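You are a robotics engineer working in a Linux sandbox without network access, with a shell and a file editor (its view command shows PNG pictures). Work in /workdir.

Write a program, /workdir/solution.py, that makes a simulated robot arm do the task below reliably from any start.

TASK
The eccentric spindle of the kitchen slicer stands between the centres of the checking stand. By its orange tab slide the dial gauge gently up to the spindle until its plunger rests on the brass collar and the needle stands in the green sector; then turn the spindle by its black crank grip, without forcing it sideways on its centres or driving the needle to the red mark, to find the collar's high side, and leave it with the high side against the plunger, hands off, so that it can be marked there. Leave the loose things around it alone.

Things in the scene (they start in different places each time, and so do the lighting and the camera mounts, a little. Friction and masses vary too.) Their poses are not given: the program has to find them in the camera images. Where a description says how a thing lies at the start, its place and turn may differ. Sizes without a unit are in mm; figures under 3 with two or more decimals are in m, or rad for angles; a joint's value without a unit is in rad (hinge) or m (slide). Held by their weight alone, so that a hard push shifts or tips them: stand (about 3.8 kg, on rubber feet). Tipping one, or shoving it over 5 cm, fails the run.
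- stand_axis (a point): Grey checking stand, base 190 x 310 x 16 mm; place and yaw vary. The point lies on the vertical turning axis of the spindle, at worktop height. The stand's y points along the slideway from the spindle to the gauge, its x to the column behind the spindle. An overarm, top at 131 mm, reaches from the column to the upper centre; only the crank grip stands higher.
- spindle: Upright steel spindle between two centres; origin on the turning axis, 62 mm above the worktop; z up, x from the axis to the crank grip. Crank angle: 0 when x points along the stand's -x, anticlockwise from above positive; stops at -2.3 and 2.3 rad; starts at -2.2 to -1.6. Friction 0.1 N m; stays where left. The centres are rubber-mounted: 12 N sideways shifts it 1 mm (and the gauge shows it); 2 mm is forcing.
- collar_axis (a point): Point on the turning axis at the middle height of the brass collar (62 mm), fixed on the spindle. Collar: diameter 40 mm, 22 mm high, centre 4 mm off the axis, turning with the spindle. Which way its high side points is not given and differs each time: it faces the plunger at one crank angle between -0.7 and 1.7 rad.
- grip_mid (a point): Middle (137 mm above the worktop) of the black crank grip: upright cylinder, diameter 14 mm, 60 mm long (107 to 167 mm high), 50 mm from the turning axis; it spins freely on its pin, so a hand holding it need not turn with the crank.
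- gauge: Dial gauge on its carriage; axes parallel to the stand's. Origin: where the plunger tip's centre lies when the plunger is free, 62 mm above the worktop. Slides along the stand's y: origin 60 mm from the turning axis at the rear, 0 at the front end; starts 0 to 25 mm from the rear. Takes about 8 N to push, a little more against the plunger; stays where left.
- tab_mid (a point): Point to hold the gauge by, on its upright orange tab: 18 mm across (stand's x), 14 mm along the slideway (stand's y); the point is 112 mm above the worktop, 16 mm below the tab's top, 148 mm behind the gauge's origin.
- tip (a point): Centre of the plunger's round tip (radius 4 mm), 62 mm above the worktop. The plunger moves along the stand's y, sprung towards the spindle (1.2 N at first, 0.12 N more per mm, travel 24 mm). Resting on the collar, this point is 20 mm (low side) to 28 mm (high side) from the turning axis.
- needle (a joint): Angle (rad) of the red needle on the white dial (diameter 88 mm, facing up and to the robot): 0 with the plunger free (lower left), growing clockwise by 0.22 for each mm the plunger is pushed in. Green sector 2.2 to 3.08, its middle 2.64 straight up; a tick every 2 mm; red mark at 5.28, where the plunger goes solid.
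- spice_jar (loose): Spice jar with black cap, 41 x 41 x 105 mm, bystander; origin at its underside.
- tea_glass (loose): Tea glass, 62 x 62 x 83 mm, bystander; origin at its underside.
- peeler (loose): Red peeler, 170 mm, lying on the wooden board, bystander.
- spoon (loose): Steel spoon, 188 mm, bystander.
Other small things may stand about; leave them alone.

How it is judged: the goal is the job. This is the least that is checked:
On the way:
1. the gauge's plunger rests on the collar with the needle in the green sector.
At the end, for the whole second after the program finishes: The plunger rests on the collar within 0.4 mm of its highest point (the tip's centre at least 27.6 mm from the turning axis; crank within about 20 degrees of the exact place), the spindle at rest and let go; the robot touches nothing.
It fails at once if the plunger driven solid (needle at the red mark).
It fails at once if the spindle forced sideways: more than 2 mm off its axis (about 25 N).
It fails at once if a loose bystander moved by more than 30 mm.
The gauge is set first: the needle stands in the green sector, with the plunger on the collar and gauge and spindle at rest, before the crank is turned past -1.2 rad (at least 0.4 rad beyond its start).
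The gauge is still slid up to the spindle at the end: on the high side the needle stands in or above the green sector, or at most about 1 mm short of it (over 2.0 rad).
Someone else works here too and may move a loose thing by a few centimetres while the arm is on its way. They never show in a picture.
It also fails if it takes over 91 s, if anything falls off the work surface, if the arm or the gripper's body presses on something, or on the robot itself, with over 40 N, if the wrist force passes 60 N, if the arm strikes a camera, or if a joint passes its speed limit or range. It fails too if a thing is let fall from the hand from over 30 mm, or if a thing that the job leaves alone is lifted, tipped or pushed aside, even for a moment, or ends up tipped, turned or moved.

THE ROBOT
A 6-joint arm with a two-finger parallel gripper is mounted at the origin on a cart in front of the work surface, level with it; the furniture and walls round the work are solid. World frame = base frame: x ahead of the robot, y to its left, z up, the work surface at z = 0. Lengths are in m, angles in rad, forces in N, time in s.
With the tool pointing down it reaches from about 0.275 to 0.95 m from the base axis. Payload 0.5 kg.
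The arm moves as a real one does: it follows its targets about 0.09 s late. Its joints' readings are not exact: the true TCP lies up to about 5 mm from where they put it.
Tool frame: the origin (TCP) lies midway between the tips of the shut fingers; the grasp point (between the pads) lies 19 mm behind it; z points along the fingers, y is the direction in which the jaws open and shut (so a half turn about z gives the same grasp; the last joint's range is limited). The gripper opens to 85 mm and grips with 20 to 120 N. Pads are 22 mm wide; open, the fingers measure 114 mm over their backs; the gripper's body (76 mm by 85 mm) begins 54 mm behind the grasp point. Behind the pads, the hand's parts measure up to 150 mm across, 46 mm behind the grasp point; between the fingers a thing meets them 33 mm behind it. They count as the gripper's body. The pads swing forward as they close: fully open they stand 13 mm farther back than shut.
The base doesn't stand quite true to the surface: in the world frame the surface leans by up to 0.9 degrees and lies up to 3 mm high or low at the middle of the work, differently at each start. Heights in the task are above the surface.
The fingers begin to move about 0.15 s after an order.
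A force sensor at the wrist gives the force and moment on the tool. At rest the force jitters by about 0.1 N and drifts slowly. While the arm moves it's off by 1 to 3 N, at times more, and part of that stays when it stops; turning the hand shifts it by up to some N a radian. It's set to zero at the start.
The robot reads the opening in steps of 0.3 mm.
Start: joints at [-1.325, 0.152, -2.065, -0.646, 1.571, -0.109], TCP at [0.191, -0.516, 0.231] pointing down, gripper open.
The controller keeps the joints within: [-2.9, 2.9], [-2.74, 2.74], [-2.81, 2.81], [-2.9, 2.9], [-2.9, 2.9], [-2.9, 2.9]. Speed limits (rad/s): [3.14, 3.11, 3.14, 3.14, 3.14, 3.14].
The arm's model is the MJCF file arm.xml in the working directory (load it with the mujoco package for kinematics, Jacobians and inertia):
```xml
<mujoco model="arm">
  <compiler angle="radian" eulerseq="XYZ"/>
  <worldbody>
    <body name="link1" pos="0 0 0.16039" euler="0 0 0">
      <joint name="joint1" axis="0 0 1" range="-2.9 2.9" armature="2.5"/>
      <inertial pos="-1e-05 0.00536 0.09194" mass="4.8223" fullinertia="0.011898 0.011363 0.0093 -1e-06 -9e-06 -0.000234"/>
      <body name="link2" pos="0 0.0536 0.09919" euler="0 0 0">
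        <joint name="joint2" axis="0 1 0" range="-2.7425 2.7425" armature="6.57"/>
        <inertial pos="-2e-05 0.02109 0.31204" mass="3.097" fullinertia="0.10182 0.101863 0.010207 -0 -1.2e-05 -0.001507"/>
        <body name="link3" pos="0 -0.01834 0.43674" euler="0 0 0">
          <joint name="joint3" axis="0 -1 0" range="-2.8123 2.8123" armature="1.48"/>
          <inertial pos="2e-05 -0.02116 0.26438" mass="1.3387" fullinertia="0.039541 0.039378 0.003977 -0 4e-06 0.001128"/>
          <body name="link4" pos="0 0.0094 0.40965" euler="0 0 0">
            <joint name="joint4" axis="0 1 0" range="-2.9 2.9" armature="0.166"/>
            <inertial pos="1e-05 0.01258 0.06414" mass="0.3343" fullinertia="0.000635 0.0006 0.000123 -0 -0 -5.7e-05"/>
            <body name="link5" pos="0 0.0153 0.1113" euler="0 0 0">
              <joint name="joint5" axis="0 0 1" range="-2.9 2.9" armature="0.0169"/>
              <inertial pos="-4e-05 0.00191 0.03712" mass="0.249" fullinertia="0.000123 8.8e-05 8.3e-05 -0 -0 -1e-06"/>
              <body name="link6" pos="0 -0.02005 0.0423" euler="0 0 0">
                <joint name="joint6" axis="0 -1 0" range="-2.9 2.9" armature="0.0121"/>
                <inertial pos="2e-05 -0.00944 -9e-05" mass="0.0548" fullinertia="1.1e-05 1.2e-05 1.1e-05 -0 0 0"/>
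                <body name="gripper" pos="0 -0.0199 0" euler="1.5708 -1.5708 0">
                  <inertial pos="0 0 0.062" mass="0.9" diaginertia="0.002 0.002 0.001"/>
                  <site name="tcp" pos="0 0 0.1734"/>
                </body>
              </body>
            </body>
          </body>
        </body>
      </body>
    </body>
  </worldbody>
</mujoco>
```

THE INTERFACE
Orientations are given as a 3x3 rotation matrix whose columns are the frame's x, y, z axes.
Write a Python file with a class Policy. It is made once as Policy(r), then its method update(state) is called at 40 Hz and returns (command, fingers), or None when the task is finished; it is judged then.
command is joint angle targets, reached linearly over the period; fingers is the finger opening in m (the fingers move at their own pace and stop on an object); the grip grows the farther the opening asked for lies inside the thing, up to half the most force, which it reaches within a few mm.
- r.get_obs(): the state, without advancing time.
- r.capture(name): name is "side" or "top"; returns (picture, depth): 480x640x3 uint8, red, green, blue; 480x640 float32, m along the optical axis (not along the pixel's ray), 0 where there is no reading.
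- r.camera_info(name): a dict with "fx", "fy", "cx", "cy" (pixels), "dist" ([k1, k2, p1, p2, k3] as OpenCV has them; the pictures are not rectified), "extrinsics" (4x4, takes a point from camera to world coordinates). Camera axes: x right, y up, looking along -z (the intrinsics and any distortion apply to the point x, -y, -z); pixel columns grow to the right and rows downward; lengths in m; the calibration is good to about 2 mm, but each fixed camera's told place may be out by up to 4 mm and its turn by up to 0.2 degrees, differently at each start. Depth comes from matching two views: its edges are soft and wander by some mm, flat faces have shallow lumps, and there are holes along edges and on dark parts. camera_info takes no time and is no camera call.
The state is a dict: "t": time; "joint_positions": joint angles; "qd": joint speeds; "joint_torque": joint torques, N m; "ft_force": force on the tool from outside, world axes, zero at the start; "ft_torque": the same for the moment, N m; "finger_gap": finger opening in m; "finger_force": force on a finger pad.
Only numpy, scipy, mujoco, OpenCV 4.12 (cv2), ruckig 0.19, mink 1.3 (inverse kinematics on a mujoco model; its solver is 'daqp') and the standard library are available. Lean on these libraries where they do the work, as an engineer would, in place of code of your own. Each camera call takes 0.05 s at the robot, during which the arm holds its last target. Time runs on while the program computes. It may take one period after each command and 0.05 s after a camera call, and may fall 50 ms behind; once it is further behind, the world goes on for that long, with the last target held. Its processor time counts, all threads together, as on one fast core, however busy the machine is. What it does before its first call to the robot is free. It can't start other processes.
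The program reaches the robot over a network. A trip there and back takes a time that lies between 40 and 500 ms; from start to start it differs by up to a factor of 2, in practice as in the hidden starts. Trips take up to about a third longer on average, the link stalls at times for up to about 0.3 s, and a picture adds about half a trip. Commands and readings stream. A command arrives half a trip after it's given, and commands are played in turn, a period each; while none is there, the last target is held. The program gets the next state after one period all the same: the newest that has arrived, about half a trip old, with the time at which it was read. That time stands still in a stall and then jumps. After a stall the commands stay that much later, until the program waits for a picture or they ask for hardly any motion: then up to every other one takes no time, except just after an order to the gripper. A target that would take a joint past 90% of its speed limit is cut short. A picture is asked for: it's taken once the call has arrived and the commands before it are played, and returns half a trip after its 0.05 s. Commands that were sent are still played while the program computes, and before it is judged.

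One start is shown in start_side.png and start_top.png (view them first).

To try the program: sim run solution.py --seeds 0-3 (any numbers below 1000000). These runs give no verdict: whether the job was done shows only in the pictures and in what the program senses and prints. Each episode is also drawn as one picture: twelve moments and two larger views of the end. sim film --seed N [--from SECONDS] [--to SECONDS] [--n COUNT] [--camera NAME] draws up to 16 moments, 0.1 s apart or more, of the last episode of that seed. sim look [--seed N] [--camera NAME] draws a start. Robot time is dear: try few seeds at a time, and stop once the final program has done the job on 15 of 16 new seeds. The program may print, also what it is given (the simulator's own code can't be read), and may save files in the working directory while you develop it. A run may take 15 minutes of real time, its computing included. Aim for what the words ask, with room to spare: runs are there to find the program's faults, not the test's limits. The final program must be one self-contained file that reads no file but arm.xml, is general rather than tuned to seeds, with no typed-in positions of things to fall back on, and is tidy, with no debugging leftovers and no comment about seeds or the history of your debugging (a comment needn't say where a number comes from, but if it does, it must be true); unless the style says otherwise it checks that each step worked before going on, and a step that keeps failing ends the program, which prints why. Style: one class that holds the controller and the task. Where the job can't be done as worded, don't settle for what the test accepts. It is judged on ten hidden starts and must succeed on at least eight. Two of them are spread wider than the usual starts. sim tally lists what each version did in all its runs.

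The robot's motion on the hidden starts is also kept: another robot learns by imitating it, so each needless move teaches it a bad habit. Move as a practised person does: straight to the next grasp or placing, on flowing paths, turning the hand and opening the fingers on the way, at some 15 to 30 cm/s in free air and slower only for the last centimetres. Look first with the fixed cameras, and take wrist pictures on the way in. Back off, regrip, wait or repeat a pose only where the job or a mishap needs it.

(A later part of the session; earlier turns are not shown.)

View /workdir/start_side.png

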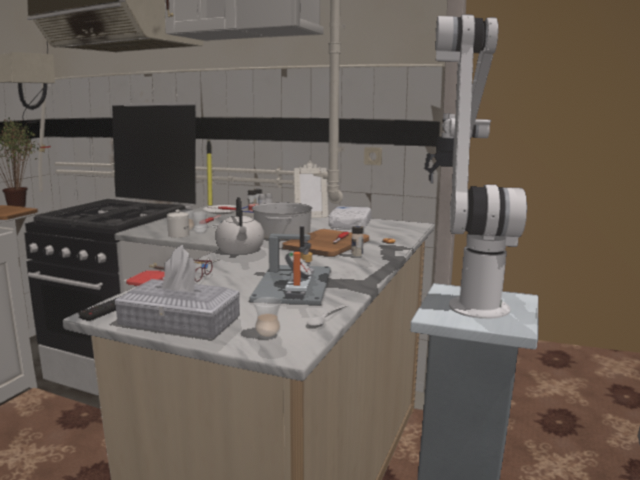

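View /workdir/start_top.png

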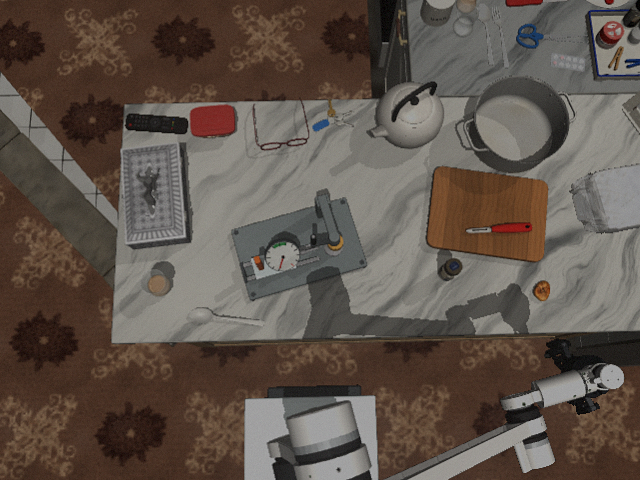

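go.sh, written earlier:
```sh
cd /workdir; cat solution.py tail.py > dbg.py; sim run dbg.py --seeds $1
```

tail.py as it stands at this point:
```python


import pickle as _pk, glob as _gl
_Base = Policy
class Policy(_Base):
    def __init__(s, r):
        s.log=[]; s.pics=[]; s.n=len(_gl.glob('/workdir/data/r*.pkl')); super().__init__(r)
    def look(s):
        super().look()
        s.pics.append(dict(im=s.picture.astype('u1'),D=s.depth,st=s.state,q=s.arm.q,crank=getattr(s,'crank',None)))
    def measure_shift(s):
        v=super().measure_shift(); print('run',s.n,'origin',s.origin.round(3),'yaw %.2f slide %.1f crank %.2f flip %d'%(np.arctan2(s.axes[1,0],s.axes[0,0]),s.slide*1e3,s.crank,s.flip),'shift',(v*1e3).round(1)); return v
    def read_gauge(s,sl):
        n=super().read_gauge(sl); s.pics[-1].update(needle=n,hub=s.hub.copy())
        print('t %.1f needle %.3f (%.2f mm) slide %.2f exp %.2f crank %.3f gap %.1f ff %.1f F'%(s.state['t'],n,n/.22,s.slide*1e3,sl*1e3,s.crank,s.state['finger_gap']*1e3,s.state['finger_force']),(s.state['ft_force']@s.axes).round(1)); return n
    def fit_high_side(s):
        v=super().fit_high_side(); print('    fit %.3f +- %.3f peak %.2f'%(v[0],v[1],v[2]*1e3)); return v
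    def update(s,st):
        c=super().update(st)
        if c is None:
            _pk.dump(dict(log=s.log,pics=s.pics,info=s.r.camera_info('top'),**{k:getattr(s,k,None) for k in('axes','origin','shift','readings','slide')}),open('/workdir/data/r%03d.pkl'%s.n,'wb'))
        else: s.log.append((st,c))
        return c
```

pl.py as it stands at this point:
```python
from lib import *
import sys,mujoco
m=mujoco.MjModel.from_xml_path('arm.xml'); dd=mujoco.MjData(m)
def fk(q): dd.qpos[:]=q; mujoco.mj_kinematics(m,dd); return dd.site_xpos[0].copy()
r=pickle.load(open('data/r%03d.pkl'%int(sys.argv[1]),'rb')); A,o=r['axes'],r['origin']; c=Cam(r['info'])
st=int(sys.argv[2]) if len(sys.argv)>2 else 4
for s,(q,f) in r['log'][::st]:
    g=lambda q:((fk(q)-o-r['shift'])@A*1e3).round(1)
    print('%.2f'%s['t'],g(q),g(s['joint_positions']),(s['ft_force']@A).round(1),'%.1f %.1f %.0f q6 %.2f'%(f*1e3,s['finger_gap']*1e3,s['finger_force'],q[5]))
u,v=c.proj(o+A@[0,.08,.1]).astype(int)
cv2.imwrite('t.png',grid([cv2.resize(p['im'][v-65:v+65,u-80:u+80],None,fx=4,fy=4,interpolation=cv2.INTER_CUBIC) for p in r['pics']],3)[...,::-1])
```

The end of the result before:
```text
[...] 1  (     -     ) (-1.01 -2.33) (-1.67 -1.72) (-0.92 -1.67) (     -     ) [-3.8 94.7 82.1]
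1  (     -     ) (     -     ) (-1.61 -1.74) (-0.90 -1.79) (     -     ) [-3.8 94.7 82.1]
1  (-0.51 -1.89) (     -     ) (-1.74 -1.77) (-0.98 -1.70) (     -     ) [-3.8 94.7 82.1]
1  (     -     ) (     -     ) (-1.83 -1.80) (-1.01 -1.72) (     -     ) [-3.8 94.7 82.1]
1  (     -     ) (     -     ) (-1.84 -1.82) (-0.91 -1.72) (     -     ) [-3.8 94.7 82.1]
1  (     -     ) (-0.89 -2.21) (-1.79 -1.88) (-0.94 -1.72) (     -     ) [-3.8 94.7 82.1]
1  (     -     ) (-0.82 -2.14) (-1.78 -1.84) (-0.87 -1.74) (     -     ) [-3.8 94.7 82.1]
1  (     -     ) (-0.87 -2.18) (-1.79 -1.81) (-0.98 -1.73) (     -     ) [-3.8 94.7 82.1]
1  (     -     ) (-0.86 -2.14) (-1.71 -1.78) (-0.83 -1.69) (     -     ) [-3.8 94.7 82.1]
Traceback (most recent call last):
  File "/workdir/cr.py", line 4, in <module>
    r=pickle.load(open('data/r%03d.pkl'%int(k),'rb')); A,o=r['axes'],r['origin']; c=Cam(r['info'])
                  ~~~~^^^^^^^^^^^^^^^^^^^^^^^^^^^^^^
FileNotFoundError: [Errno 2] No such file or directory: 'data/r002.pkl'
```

```bash
cd /workdir; sim film --seed 2 --from 3.5 --to 8 --n 12 --camera top; sim film --seed 4 --from 3.5 --to 6 --n 12 --camera side; python pl.py 1 3 | sed -n 45,110p; sim tally
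```

```text
picture: /workdir/pics/part_0_2.png
picture: /workdir/pics/part_1_4.png
3.55 [ -0.4 188.   99. ] [ -0.2 188.2 113.8] [ 0.2  0.3 -0.6] 50.0 49.9 0 q6 1.27
3.62 [ -0.4 188.   99. ] [ -0.2 188.2 108.1] [ 0.3 -0.1 -0.7] 50.0 49.9 0 q6 1.27
3.70 [ -0.4 188.   99. ] [-1.000e-01  1.882e+02  1.033e+02] [-0.  -0.1 -0.6] 50.0 49.9 0 q6 1.27
4.02 [ -0.3 187.9  99.1] [1.000e-01 1.883e+02 1.002e+02] [-0.   0.2  0.1] 30.0 49.9 0 q6 1.27
4.09 [-1.000e-01  1.872e+02  9.960e+01] [-1.000e-01  1.884e+02  9.980e+01] [ 0.1  0.4 -0.1] 30.0 49.9 0 q6 1.27
4.17 [ -0.  186.7 100. ] [ -0.2 188.4  99.5] [-0.1  0.2 -0.1] 30.0 49.9 0 q6 1.27
4.24 [  0.  186.7 100. ] [ -0.2 188.4  99.4] [0.2 0.2 0. ] 23.0 49.3 0 q6 1.27
4.31 [  0.  186.7 100. ] [ -0.2 188.4  99.4] [ 0.1 -0.1  0.1] 20.7 40.6 0 q6 1.27
4.38 [  0.  186.7 100. ] [ -0.2 188.4  99.3] [0.2 0.2 0.2] 18.5 31.0 0 q6 1.27
4.45 [  0.  186.7 100. ] [ -0.6 188.3  99.1] [-0.2  0.   0.1] 16.5 30.1 0 q6 1.27
4.54 [  0.  186.7 100. ] [ -0.8 187.9  99. ] [-0.   0.1  0. ] 16.5 29.5 0 q6 1.27
4.62 [  0.  186.7 100. ] [ -1.  187.7  98.9] [ 0.2 -0.   0. ] 16.5 21.3 0 q6 1.27
4.68 [  0.  186.7 100. ] [ -1.1 187.5  98.8] [0.2 0.2 0. ] 16.5 19.3 0 q6 1.27
4.76 [ -0.2 185.6 100. ] [ -0.9 187.4  98.9] [1.5 0.5 2. ] 16.5 17.5 25 q6 1.27
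4.84 [ -0.5 183.9 100. ] [ -0.9 187.4  98.9] [-0.5  1.4  4. ] 16.5 17.2 38 q6 1.27
4.92 [ -0.6 183.3 100. ] [ -0.9 187.4  98.9] [-0.8  1.9  4.2] 16.5 17.2 38 q6 1.27
4.99 [ -0.6 183.1 100. ] [ -0.9 187.4  98.9] [-2.4  6.7  7.1] 16.5 17.2 39 q6 1.27
5.07 [ -0.6 182.5 100. ] [ -0.9 187.   98.9] [-0.2  8.2  6. ] 16.5 17.2 39 q6 1.27
5.14 [ -0.6 181.4 100. ] [ -0.9 186.4  99. ] [1.  7.9 3. ] 16.5 17.2 38 q6 1.26
5.22 [ -0.6 179.8 100. ] [ -0.9 186.3  99. ] [1.8 8.4 2.4] 16.5 17.2 38 q6 1.26
5.28 [ -0.6 177.6 100. ] [ -0.9 186.1  99. ] [2.5 8.4 1.3] 16.5 17.2 38 q6 1.25
5.34 [ -0.6 174.9 100.1] [ -1.  185.5  99. ] [ 3.4  8.5 -1.1] 16.5 17.2 38 q6 1.25
5.44 [ -0.6 172.  100.1] [ -1.  183.9  99.1] [ 7.8  8.6 -7.8] 16.5 17.2 38 q6 1.24
5.52 [ -0.6 169.  100.1] [ -1.3 182.   99.1] [ 6.3  8.7 -7.8] 16.5 17.2 38 q6 1.24
5.59 [ -0.6 166.1 100.1] [ -1.6 179.7  99.1] [ 5.9  9.  -9.1] 16.5 17.2 38 q6 1.23
5.65 [ -0.6 163.3 100.1] [ -2.  177.6  99.1] [  5.4   8.8 -10.2] 16.5 17.2 38 q6 1.22
5.73 [ -0.6 160.9 100.1] [ -2.3 174.5  99.1] [ 4.8  9.3 -9.6] 16.5 17.2 38 q6 1.22
5.82 [ -0.6 159.1 100.1] [ -2.3 171.3  99.1] [  4.9   9.  -10. ] 16.5 17.2 38 q6 1.21
5.89 [ -0.6 157.8 100.1] [ -2.3 168.5  99.1] [ 4.8  9.  -9.8] 16.5 17.2 38 q6 1.21
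5.97 [ -0.6 157.1 100.1] [ -2.3 166.   99.1] [ 4.5 10.3 -9. ] 16.5 17.2 38 q6 1.21
6.04 [ -0.6 156.8 100.1] [ -2.3 164.   99.1] [ 5.3  9.8 -9.1] 16.5 17.2 38 q6 1.21
6.12 [ -0.6 156.8 100.1] [ -2.2 162.6  99.1] [ 5.4 10.2 -9.3] 16.5 17.2 38 q6 1.21
6.19 [ -0.6 156.8 100.1] [ -2.2 161.7  99.1] [ 5.3 10.2 -9.4] 16.5 17.2 38 q6 1.21
6.27 [ -0.6 156.8 100.1] [ -2.2 161.2  99.1] [ 5.2 10.2 -9.4] 16.5 17.2 38 q6 1.21
6.32 [-1.000e-01  1.593e+02  1.000e+02] [ -2.2 161.1  99.1] [ 5.2 10.  -9.7] 16.5 17.2 38 q6 1.21
6.66 [ -0.2 159.  100. ] [ -2.2 161.2  99.1] [ 4.3  5.5 -9.7] 16.5 17.2 38 q6 1.21
6.75 [ -0.5 157.3 100.1] [ -2.2 161.2  99.1] [ 4.4  5.3 -9.7] 16.5 17.2 38 q6 1.21
6.83 [ -0.6 156.7 100.1] [ -2.2 161.2  99.1] [ 4.3  5.2 -9.4] 16.5 17.2 38 q6 1.21
6.88 [ -0.6 156.6 100.1] [ -2.2 161.2  99.1] [ 4.3  5.3 -9.7] 16.5 17.2 38 q6 1.21
6.97 [ -0.6 156.  100.1] [ -2.2 161.1  99.1] [ 4.4  9.5 -8.3] 16.5 17.2 38 q6 1.21
7.05 [ -0.6 154.9 100.1] [ -2.2 161.1  99.1] [ 5.   9.8 -8.6] 16.5 17.2 38 q6 1.21
7.12 [ -0.6 153.6 100.1] [ -2.2 161.1  99.1] [ 5.  10.1 -8.2] 16.5 17.2 38 q6 1.20
7.19 [ -0.6 152.3 100.1] [ -2.2 160.8  99.1] [  5.2  10.6 -10.1] 16.5 17.2 38 q6 1.20
7.28 [ -0.6 151.2 100.2] [ -2.3 159.9  99.1] [ 4.2 10.3 -8.2] 16.5 17.2 38 q6 1.20
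7.34 [ -0.6 150.6 100.2] [ -2.3 158.8  99.1] [ 4.  10.9 -7.8] 16.5 17.2 38 q6 1.20
7.42 [ -0.6 150.4 100.2] [ -2.3 157.4  99.1] [ 3.8 10.8 -7.7] 16.5 17.2 38 q6 1.20
7.47 [ -0.6 150.4 100.2] [ -2.3 156.6  99.1] [ 4.1 10.8 -7.4] 16.5 17.2 38 q6 1.20
7.58 [ -0.6 150.4 100.2] [ -2.2 155.6  99.1] [ 4.1 10.7 -7.6] 16.5 17.2 38 q6 1.20
7.64 [ -0.5 151.3 100.1] [ -2.2 155.3  99.1] [ 4.1 10.6 -7.7] 16.5 17.2 38 q6 1.20
7.72 [  0.  153.9 100. ] [ -2.2 155.2  99.1] [ 4.3 10.7 -7.6] 16.5 17.2 38 q6 1.20
8.05 [  0.  153.9 100. ] [ -2.2 155.3  99.1] [ 3.7  7.4 -7.7] 40.0 17.2 38 q6 1.20
8.12 [  0.  153.9 100. ] [ -2.2 155.3  99.1] [ 3.8  7.  -7.7] 40.0 17.2 38 q6 1.20
8.18 [  0.  153.9 100. ] [ -2.2 155.3  99.1] [ 3.9  7.  -7.7] 40.0 17.2 38 q6 1.20
8.27 [  0.  153.9 100. ] [ -2.2 155.3  99.1] [ 3.6  7.1 -7.9] 40.0 17.2 38 q6 1.20
8.35 [  0.  153.9 100. ] [ -1.8 154.2  99.6] [ 0.1 -0.1  0.2] 40.0 25.7 0 q6 1.20
8.43 [  0.  153.9 100.4] [ -0.8 153.7 100.2] [-0.2  0.1 -0.2] 40.0 36.8 0 q6 1.20
8.50 [  0.  153.9 102.1] [ -0.5 153.5 100.5] [0.3 0.1 0. ] 40.0 40.0 0 q6 1.20
8.57 [  0.  153.9 106. ] [ -0.4 153.3 100.6] [-0.1  0.  -0.1] 40.0 40.0 0 q6 1.20
8.64 [  0.  153.8 112.1] [ -0.3 153.3 100.6] [-0.1  0.2  0.1] 40.0 40.0 0 q6 1.20
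8.72 [  0.2 153.3 120.4] [ -0.2 153.2 100.7] [ 0.3  0.1 -0.1] 40.0 40.0 0 q6 1.20
8.79 [  1.1 151.2 130.8] [ -1.  153.5 101.3] [ 0.2  0.2 -0.9] 40.0 40.0 0 q6 1.19
8.87 [  4.2 143.6 140.2] [ -1.4 153.6 105.9] [-0.4 -0.1 -0.7] 40.0 40.0 0 q6 1.16
8.95 [  9.2 131.  144.8] [ -0.8 153.4 115. ] [-0.2  0.2 -0.7] 40.0 40.0 0 q6 1.12
9.03 [ 13.8 116.9 146.4] [ -0. 153. 125.] [-0.3  0.8 -0.6] 40.0 40.0 0 q6 1.07
9.09 [ 17.3 102.5 146.6] [  2.1 149.7 134.5] [-0.8  1.7 -0.2] 40.0 40.0 0 q6 1.01
9.15 [ 19.6  88.7 146.1] [  6.  142.6 141.8] [-0.1  1.4  1.4] 40.0 40.0 0 q6 0.96
version 1, cap.py: 12 runs, on seeds 0-11; peak wrist force 0 N, highest fall 0 mm, largest shift of a thing to be left alone 0 mm
version 2, dbg.py: 1 runs, on seeds 0; peak wrist force 13 N, highest fall 0 mm, largest shift of a thing to be left alone 0 mm
version 3, dbg.py: 4 runs, on seeds 1-4; peak wrist force 29 N, highest fall 0 mm, largest shift of a thing to be left alone 0 mm
The program as it stands hasn't run.
```

View /workdir/pics/part_0_2.png

View /workdir/pics/part_1_4.png

View /workdir/pics/film_17_3.png

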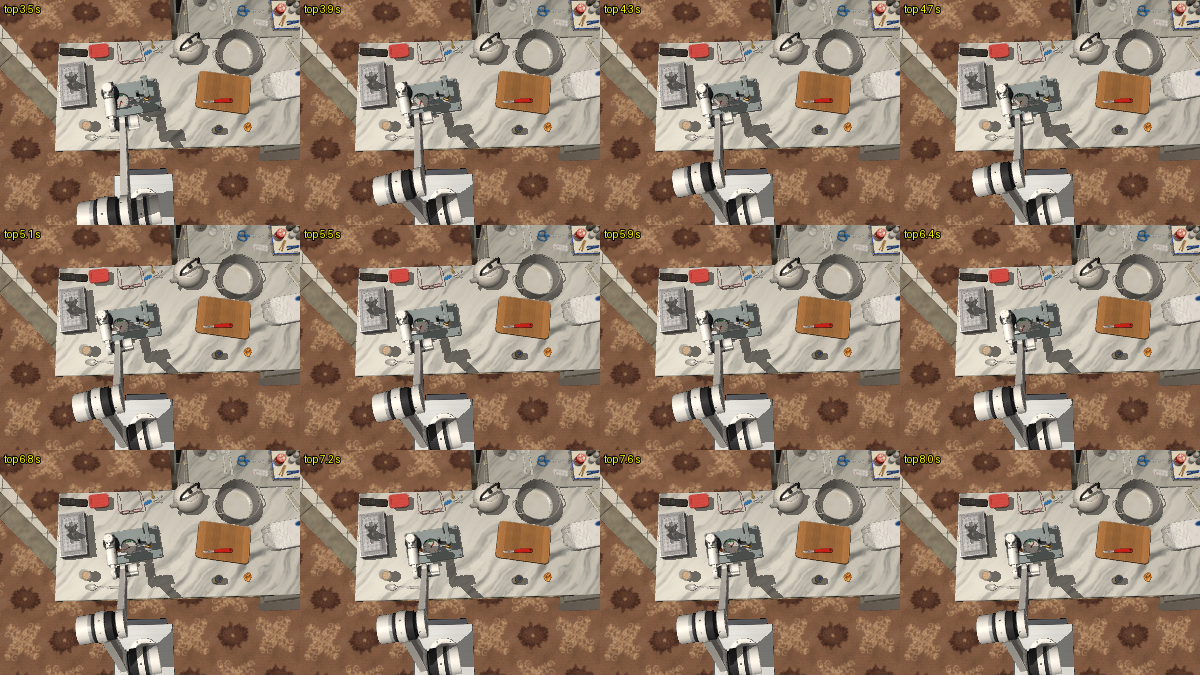

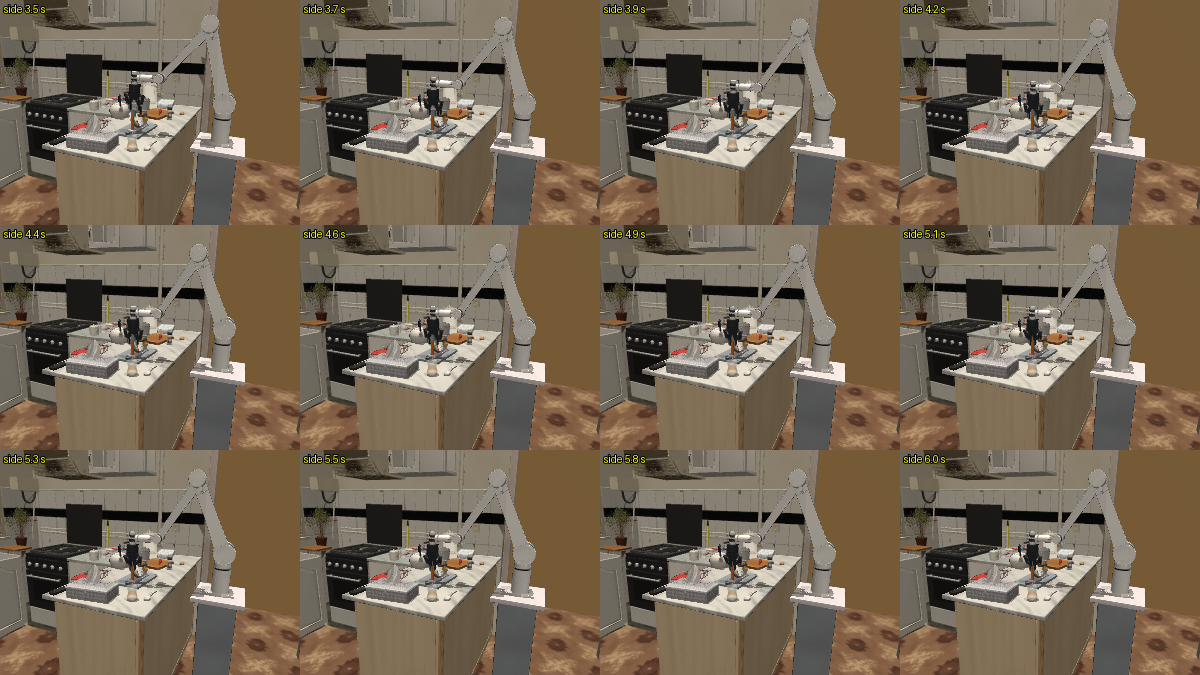

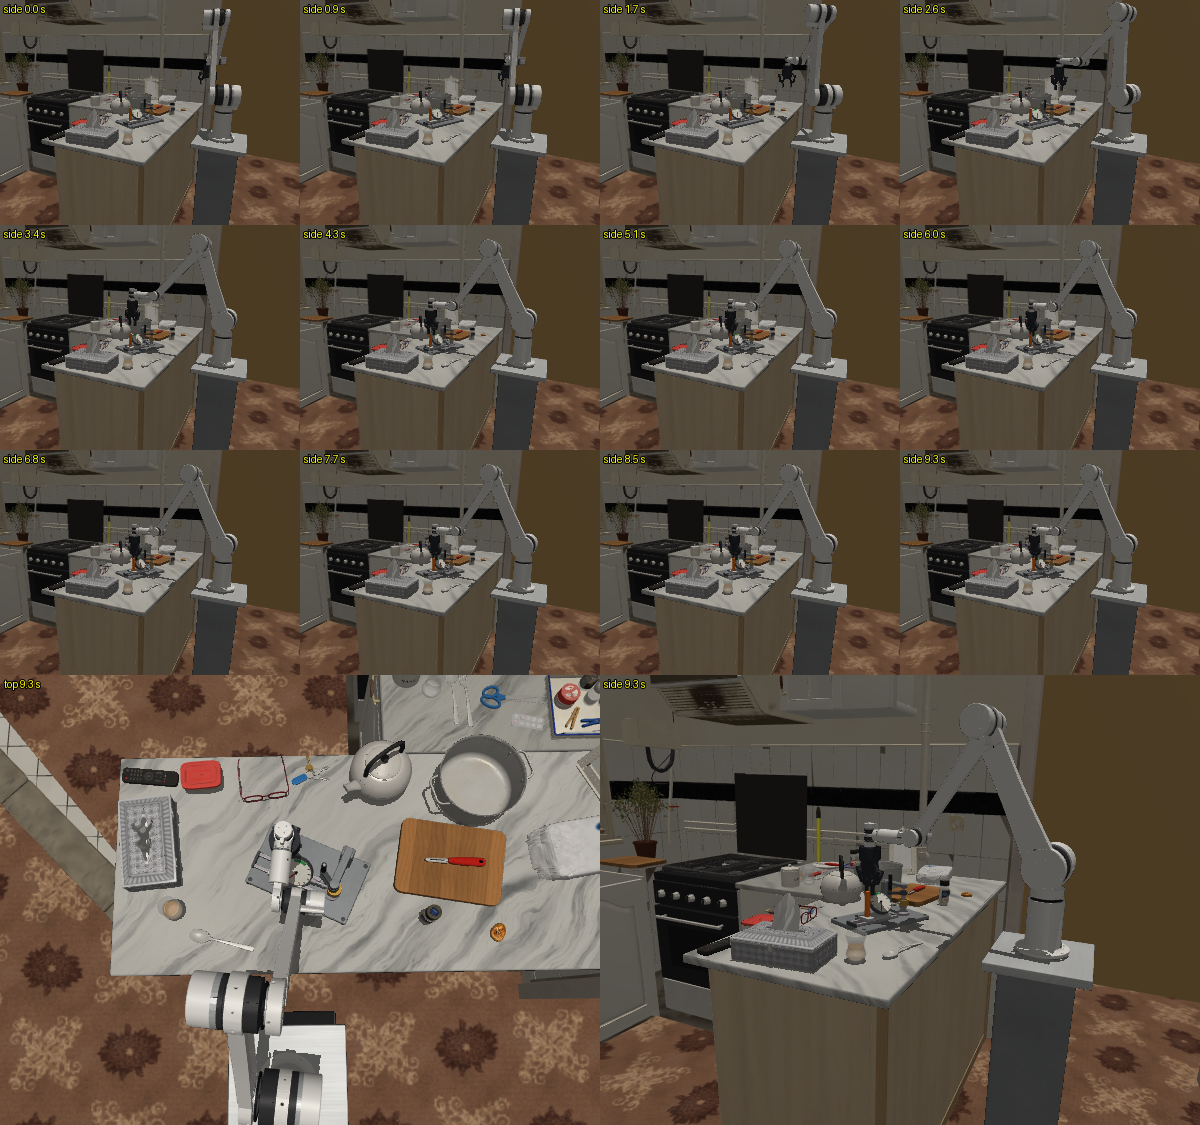

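```bash
cd /workdir; sed -i "s|s.n=len(_gl.glob('/workdir/data/r\*.pkl'))|s.n=int.from_bytes(os.urandom(2),'big')|" tail.py; sh go.sh 2 | tee o2; sh go.sh 4 | tee o4;  sed -i 's/^import sys,mujoco/import sys,mujoco; np.set_printoptions(suppress=True,linewidth=200)/' pl.py; python pl.py $(grep -oP 'run \K\d+' o4) 2 | tail -42;  python pl.py $(grep -oP 'run \K\d+' o2) 2 | tail -50
```

View /workdir/t.png

```text
seed 2: ran (9.43 s, 0.08 s of it while the program computed)
  peaks (forces smoothed over 0.04 s; joint_speed as a share of its limit): {'wrist_N': 14.08, 'joint_speed': 0.25}; upsets: ['stand was moved 19 mm at 6.7 s']
  printed:
    run 2400 origin [ 0.572 -0.031  0.002] yaw 0.14 slide 55.5 crank -1.87 flip 1 shift [-4.9  2.3 -1.7]
    Stopped: the needle cannot be read
seed 2 drawn, picture: /workdir/pics/film_18_2.png
1 run
seed 4: ran (6.77 s, 0.08 s of it while the program computed)
  peaks (forces smoothed over 0.04 s; joint_speed as a share of its limit): {'wrist_N': 28.65, 'joint_speed': 0.29}
  printed:
    run 30843 origin [ 0.529 -0.07   0.002] yaw -0.05 slide 39.8 crank -1.85 flip 1 shift [ 3.6  4.2 -1.4]
    Stopped: the hand meets 28 N
seed 4 drawn, picture: /workdir/pics/film_19_4.png
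1 run
2.88 [-38.4 111.8 207.9] [-77.7  40.3 218.4] [-0.7  0.6  0.3] 50.0 49.9 0 q6 1.59
2.93 [-32.3 124.3 204.6] [-71.5  53.  217.3] [-0.4  0.9  0.6] 50.0 49.9 0 q6 1.62
2.97 [-26.3 136.6 200.4] [-67.3  61.4 216.5] [-0.4  1.8  0.2] 50.0 49.9 0 q6 1.64
3.04 [-20.5 148.4 195. ] [-58.   80.3 214.3] [ 0.1 -0.1 -0.8] 50.0 49.9 0 q6 1.67
3.09 [-15.2 159.3 188. ] [-51.7  92.8 212.5] [-0.3 -0.2 -0.7] 50.0 49.9 0 q6 1.69
3.13 [-10.7 168.4 179.2] [-46.5 103.3 210.6] [-0.3  1.1  0.9] 50.0 49.9 0 q6 1.70
3.19 [ -7.5 175.  168.9] [-39.3 117.8 207.5] [0.9 0.1 0.5] 50.0 49.9 0 q6 1.71
3.23 [ -5.6 179.  158.3] [-34.1 128.  204.7] [ 0.5  0.3 -0.1] 50.0 49.9 0 q6 1.72
3.28 [ -4.5 181.2 148.2] [-28.  140.1 200.5] [0.7 0.4 0.9] 50.0 49.9 0 q6 1.72
3.33 [ -3.9 182.4 138.8] [-22.1 151.7 195. ] [0.9 0.2 0.9] 50.0 49.9 0 q6 1.72
3.39 [ -3.6 183.  130.5] [-15.9 163.6 186.5] [1.3 1.1 1. ] 50.0 49.9 0 q6 1.73
3.44 [ -3.5 183.2 123.2] [-11.8 171.7 177.1] [1.7 0.9 0.8] 50.0 49.9 0 q6 1.73
3.48 [ -3.4 183.3 117. ] [ -9.6 176.5 168.3] [0.8 1.6 0.2] 50.0 49.9 0 q6 1.73
3.52 [ -3.4 183.4 111.9] [ -7.8 179.7 159.5] [-0.3  0.7 -0.2] 50.0 49.9 0 q6 1.73
3.57 [ -3.4 183.4 107.8] [ -5.8 181.9 151.6] [1.  0.6 0.5] 50.0 49.9 0 q6 1.73
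3.63 [ -3.4 183.4 104.8] [ -3.8 183.5 140. ] [ 0.4  0.8 -0.5] 50.0 49.9 0 q6 1.73
3.68 [ -3.4 183.4 102.8] [ -3.6 183.9 131.9] [ 0.   0.2 -0.3] 50.0 49.9 0 q6 1.73
3.74 [ -3.4 183.4 101.8] [ -3.7 184.  123.7] [ 0.2  0.2 -0.3] 50.0 49.9 0 q6 1.73
3.78 [ -3.4 183.4 101.4] [ -3.7 183.9 118.8] [ 0.   0.3 -0.3] 50.0 49.9 0 q6 1.73
3.84 [ -3.4 183.4 101.4] [ -3.7 184.  113.2] [-0.2  0.2  0.2] 50.0 49.9 0 q6 1.73
3.88 [ -3.4 183.4 101.4] [ -3.6 184.  109.8] [-0.4  0.2 -0.7] 50.0 49.9 0 q6 1.73
3.94 [ -3.4 183.4 101.4] [ -3.6 184.1 106.1] [-0.1 -0.  -0.5] 50.0 49.9 0 q6 1.73
4.38 [ -3.4 183.5 101.4] [ -3.6 184.2 102. ] [0.  0.2 0.2] 30.0 49.9 0 q6 1.73
4.42 [ -3.1 183.8 101.3] [ -3.6 184.2 101.7] [0.2 0.2 0.2] 30.0 49.9 0 q6 1.73
4.47 [ -2.5 184.5 101. ] [ -3.7 184.2 101.6] [-0.   0.2  0.2] 30.0 49.9 0 q6 1.73
4.53 [ -1.7 185.6 100.7] [ -3.7 184.2 101.5] [0.2 0.3 0.2] 30.0 49.9 0 q6 1.73
4.58 [ -0.9 186.6 100.4] [ -3.7 184.2 101.3] [-0.1  0.2  0.1] 30.0 49.9 0 q6 1.73
4.63 [ -0.3 187.4 100.1] [ -3.8 184.2 101.1] [0.3 0.2 0.3] 30.0 46.4 0 q6 1.73
4.68 [ -0.  187.7 100. ] [ -4.  184.2 100.3] [ 0.3 -0.1 -0.1] 30.0 39.1 0 q6 1.73
4.72 [  0.  187.8 100. ] [ -4.2 184.1  99.4] [-0.1  0.1 -0.2] 30.0 33.0 0 q6 1.73
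4.77 [  0.  187.8 100. ] [ -3.8 184.2  98.8] [-0.1 -0.5  0.1] 22.2 30.1 0 q6 1.73
4.82 [  0.  187.8 100. ] [ -2.7 184.9  98.5] [ 0.2 -0.   0.3] 20.7 30.1 0 q6 1.73
4.88 [  0.  187.8 100. ] [ -1.4 185.7  98.7] [0.4 0.4 0.3] 19.2 30.1 0 q6 1.73
4.92 [  0.  187.8 100. ] [ -0.7 186.3  99. ] [0.2 0.2 0.1] 17.8 30.1 0 q6 1.73
4.97 [  0.  187.8 100. ] [ -0.3 186.6  99.2] [-0.   0.1 -0.1] 16.5 30.1 0 q6 1.73
5.03 [  0.  187.8 100. ] [ -0.2 186.9  99.4] [-0.   0.3 -0.1] 16.5 29.5 0 q6 1.73
5.08 [  0.  187.8 100. ] [ -0.2 187.1  99.4] [-0.1  0.3 -0.1] 16.5 23.1 0 q6 1.73
5.12 [  0.  187.8 100. ] [ -0.3 187.2  99.4] [-3.7 -0.4  2.4] 16.5 20.4 2 q6 1.73
5.18 [  0.  187.8 100. ] [ -0.7 187.3  99.2] [-19.6  -4.4  18.8] 16.5 19.0 9 q6 1.73
5.22 [ -0.  186.2  99.6] [ -0.9 187.5  99.1] [-19.   -3.6  20.5] 16.5 17.8 17 q6 1.73
5.28 [ -0.  184.6  99.3] [ -0.8 187.5  99.2] [-17.8  -4.8  21.7] 16.5 17.2 40 q6 1.73
5.33 [ -0.1 183.   98.9] [ -0.8 187.5  99.2] [-17.5  -4.8  21.8] 16.5 17.2 40 q6 1.73
4.91 [  0.  203.5 100. ] [  1.  201.6  99.7] [-0.1 -0.2 -0.2] 20.7 30.1 0 q6 1.63
4.93 [  0.  203.5 100. ] [  0.4 201.8  99.3] [-0.2 -0.2 -0.1] 19.2 30.1 0 q6 1.63
5.01 [  0.  203.5 100. ] [ -0.4 202.4  98.9] [-0.1 -0.2 -0.3] 17.8 30.1 0 q6 1.63
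5.05 [  0.  203.5 100. ] [ -0.4 202.6  98.9] [-0.1  0.   0.1] 16.5 30.1 0 q6 1.63
5.10 [  0.  203.5 100. ] [ -0.4 202.8  98.9] [ 0.2 -0.2 -0.1] 16.5 30.1 0 q6 1.63
5.15 [  0.  203.5 100. ] [ -0.4 202.9  98.9] [-0.  -0.2 -0.1] 16.5 25.4 0 q6 1.63
5.19 [  0.  203.5 100. ] [ -0.5 203.   98.9] [ 0.2 -0.2 -0.1] 16.5 21.3 0 q6 1.63
5.23 [  0.  203.5 100. ] [ -0.5 203.1  98.9] [ 0.  -0.1  0. ] 16.5 20.1 0 q6 1.63
5.28 [  0.  203.5 100. ] [ -0.5 203.2  98.9] [ 0.2 -0.3  0.2] 16.5 18.7 0 q6 1.63
5.36 [ -0.1 201.9  99.7] [ -0.3 203.2  99. ] [ 2. -1.  1.] 16.5 17.2 37 q6 1.63
5.41 [ -0.2 200.2  99.4] [ -0.3 203.2  99. ] [ 2.1 -0.8  1.1] 16.5 17.2 37 q6 1.63
5.43 [ -0.3 198.6  99.1] [ -0.3 203.2  99. ] [ 2.  -0.8  1.1] 16.5 17.2 37 q6 1.63
5.50 [ -0.3 198.5  99.1] [ -0.3 203.2  99. ] [ 1.9 -1.   0.9] 16.5 17.2 37 q6 1.63
5.55 [ -0.3 198.5  99.1] [ -0.3 203.2  99. ] [ 1.9 -0.3  1. ] 16.5 17.2 37 q6 1.63
5.59 [ -0.3 198.2  99.1] [ -0.3 203.2  99. ] [1.8 1.6 1.1] 16.5 17.2 37 q6 1.63
5.65 [ -0.3 197.8  99.1] [ -0.3 203.1  99. ] [1.7 4.4 1.2] 16.5 17.2 37 q6 1.63
5.69 [ -0.3 197.1  99.1] [ -0.3 203.1  99. ] [1.6 5.9 1.6] 16.5 17.2 37 q6 1.63
5.76 [ -0.3 196.1  99.1] [ -0.3 203.1  99. ] [1.6 6.6 1.6] 16.5 17.2 37 q6 1.63
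5.81 [ -0.3 194.9  99.1] [ -0.3 203.1  99. ] [1.5 6.5 1.7] 16.5 17.2 37 q6 1.62
5.84 [ -0.3 193.4  99.1] [ -0.3 203.1  99. ] [1.6 6.8 1.6] 16.5 17.2 37 q6 1.62
5.91 [ -0.3 191.7  99.1] [ -0.3 202.9  99. ] [0.2 8.3 2.7] 16.5 17.2 38 q6 1.62
5.95 [ -0.3 189.9  99.1] [ -0.2 202.4  99. ] [-2.4  8.5  4.1] 16.5 17.2 38 q6 1.61
6.01 [ -0.3 187.9  99.2] [ -0.2 201.4  99. ] [-1.2  8.6  3. ] 16.5 17.2 38 q6 1.61
6.06 [ -0.3 185.9  99.2] [ -0.2 200.2  99. ] [-0.6  8.5  2.5] 16.5 17.2 38 q6 1.61
6.11 [ -0.3 183.9  99.2] [ -0.2 198.7  99. ] [-0.5  8.8  2.5] 16.5 17.2 38 q6 1.60
6.16 [ -0.3 181.9  99.2] [ -0.2 197.   99. ] [-0.3  9.   2.5] 16.5 17.2 38 q6 1.60
6.20 [ -0.3 179.9  99.2] [ -0.2 195.4  99. ] [0.3 9.  2.1] 16.5 17.2 38 q6 1.60
6.26 [ -0.3 177.9  99.2] [ -0.2 193.1  99. ] [0.3 8.3 2.4] 16.5 17.2 38 q6 1.59
6.29 [ -0.3 175.9  99.2] [ -0.2 191.8  99.1] [0.3 8.8 2.3] 16.5 17.2 38 q6 1.59
6.35 [ -0.3 173.9  99.2] [ -0.3 189.4  99. ] [0.5 9.4 2.3] 16.5 17.2 37 q6 1.59
6.40 [ -0.4 171.9  99.2] [ -0.2 187.4  99. ] [0.  8.7 2. ] 16.5 17.2 37 q6 1.58
6.45 [ -0.4 169.9  99.2] [ -0.2 185.4  99. ] [0.5 8.8 2.4] 16.5 17.2 37 q6 1.58
6.50 [ -0.4 168.   99.2] [ -0.2 183.3  99. ] [0.4 8.6 1.9] 16.5 17.2 37 q6 1.58
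6.55 [ -0.4 166.   99.2] [ -0.2 181.3  99. ] [0.9 8.8 1.9] 16.5 17.2 37 q6 1.57
6.60 [ -0.4 164.   99.3] [ -0.2 179.3  99. ] [0.2 8.4 1.9] 16.5 17.2 37 q6 1.57
6.64 [ -0.4 162.1  99.3] [ -0.2 177.7  99.1] [0.3 8.8 1.9] 16.5 17.2 37 q6 1.56
6.68 [ -0.4 160.4  99.3] [ -0.2 176.   99. ] [0.6 8.9 1.6] 16.5 17.2 37 q6 1.56
6.75 [ -0.4 159.   99.3] [ -0.3 173.7  99. ] [-1.9 12.5  1.8] 16.5 16.6 5 q6 1.56
6.80 [ -0.4 157.8  99.3] [ -0.7 171.9  98.6] [ 2.6 11.9 -2.6] 16.5 16.6 6 q6 1.56
6.84 [ -0.4 156.8  99.3] [ -1.  170.4  98.3] [ 2.  11.9 -3.2] 16.5 16.6 6 q6 1.55
6.91 [ -0.4 156.1  99.3] [ -1.1 168.   98.1] [ 0.9 11.9 -0.9] 16.5 16.6 6 q6 1.55
6.96 [ -0.4 155.6  99.3] [ -1.1 166.5  98. ] [ 0.4 11.2 -0.3] 16.5 16.6 6 q6 1.55
7.01 [ -0.4 155.4  99.3] [ -1.1 165.2  98.1] [ 1.4 11.1 -1.7] 16.5 16.6 6 q6 1.55
7.04 [ -0.4 155.3  99.3] [ -1.1 164.4  98.1] [ 1.6 11.1 -2.1] 16.5 16.6 6 q6 1.55
7.08 [ -0.4 155.3  99.3] [ -1.1 163.6  98.1] [ 1.4 12.2 -1.8] 16.5 16.6 6 q6 1.55
7.14 [ -0.4 155.3  99.3] [ -1.1 163.   98.1] [ 1.5 13.2 -1.3] 16.5 16.6 7 q6 1.55
7.21 [ -0.4 155.3  99.3] [ -1.1 162.7  98.1] [ 1.3 13.8 -1.6] 16.5 16.6 7 q6 1.55
7.26 [ -0.4 155.3  99.3] [ -1.1 162.6  98.1] [ 1.2 13.9 -1.7] 16.5 16.6 7 q6 1.55
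7.30 [ -0.2 157.7  99.6] [ -1.1 162.6  98.1] [ 1.3 14.  -1.7] 16.5 16.6 7 q6 1.55
7.34 [  0.  160.2 100. ] [ -1.1 162.6  98.1] [ 0.9 14.1 -1.8] 16.5 16.6 7 q6 1.55
```

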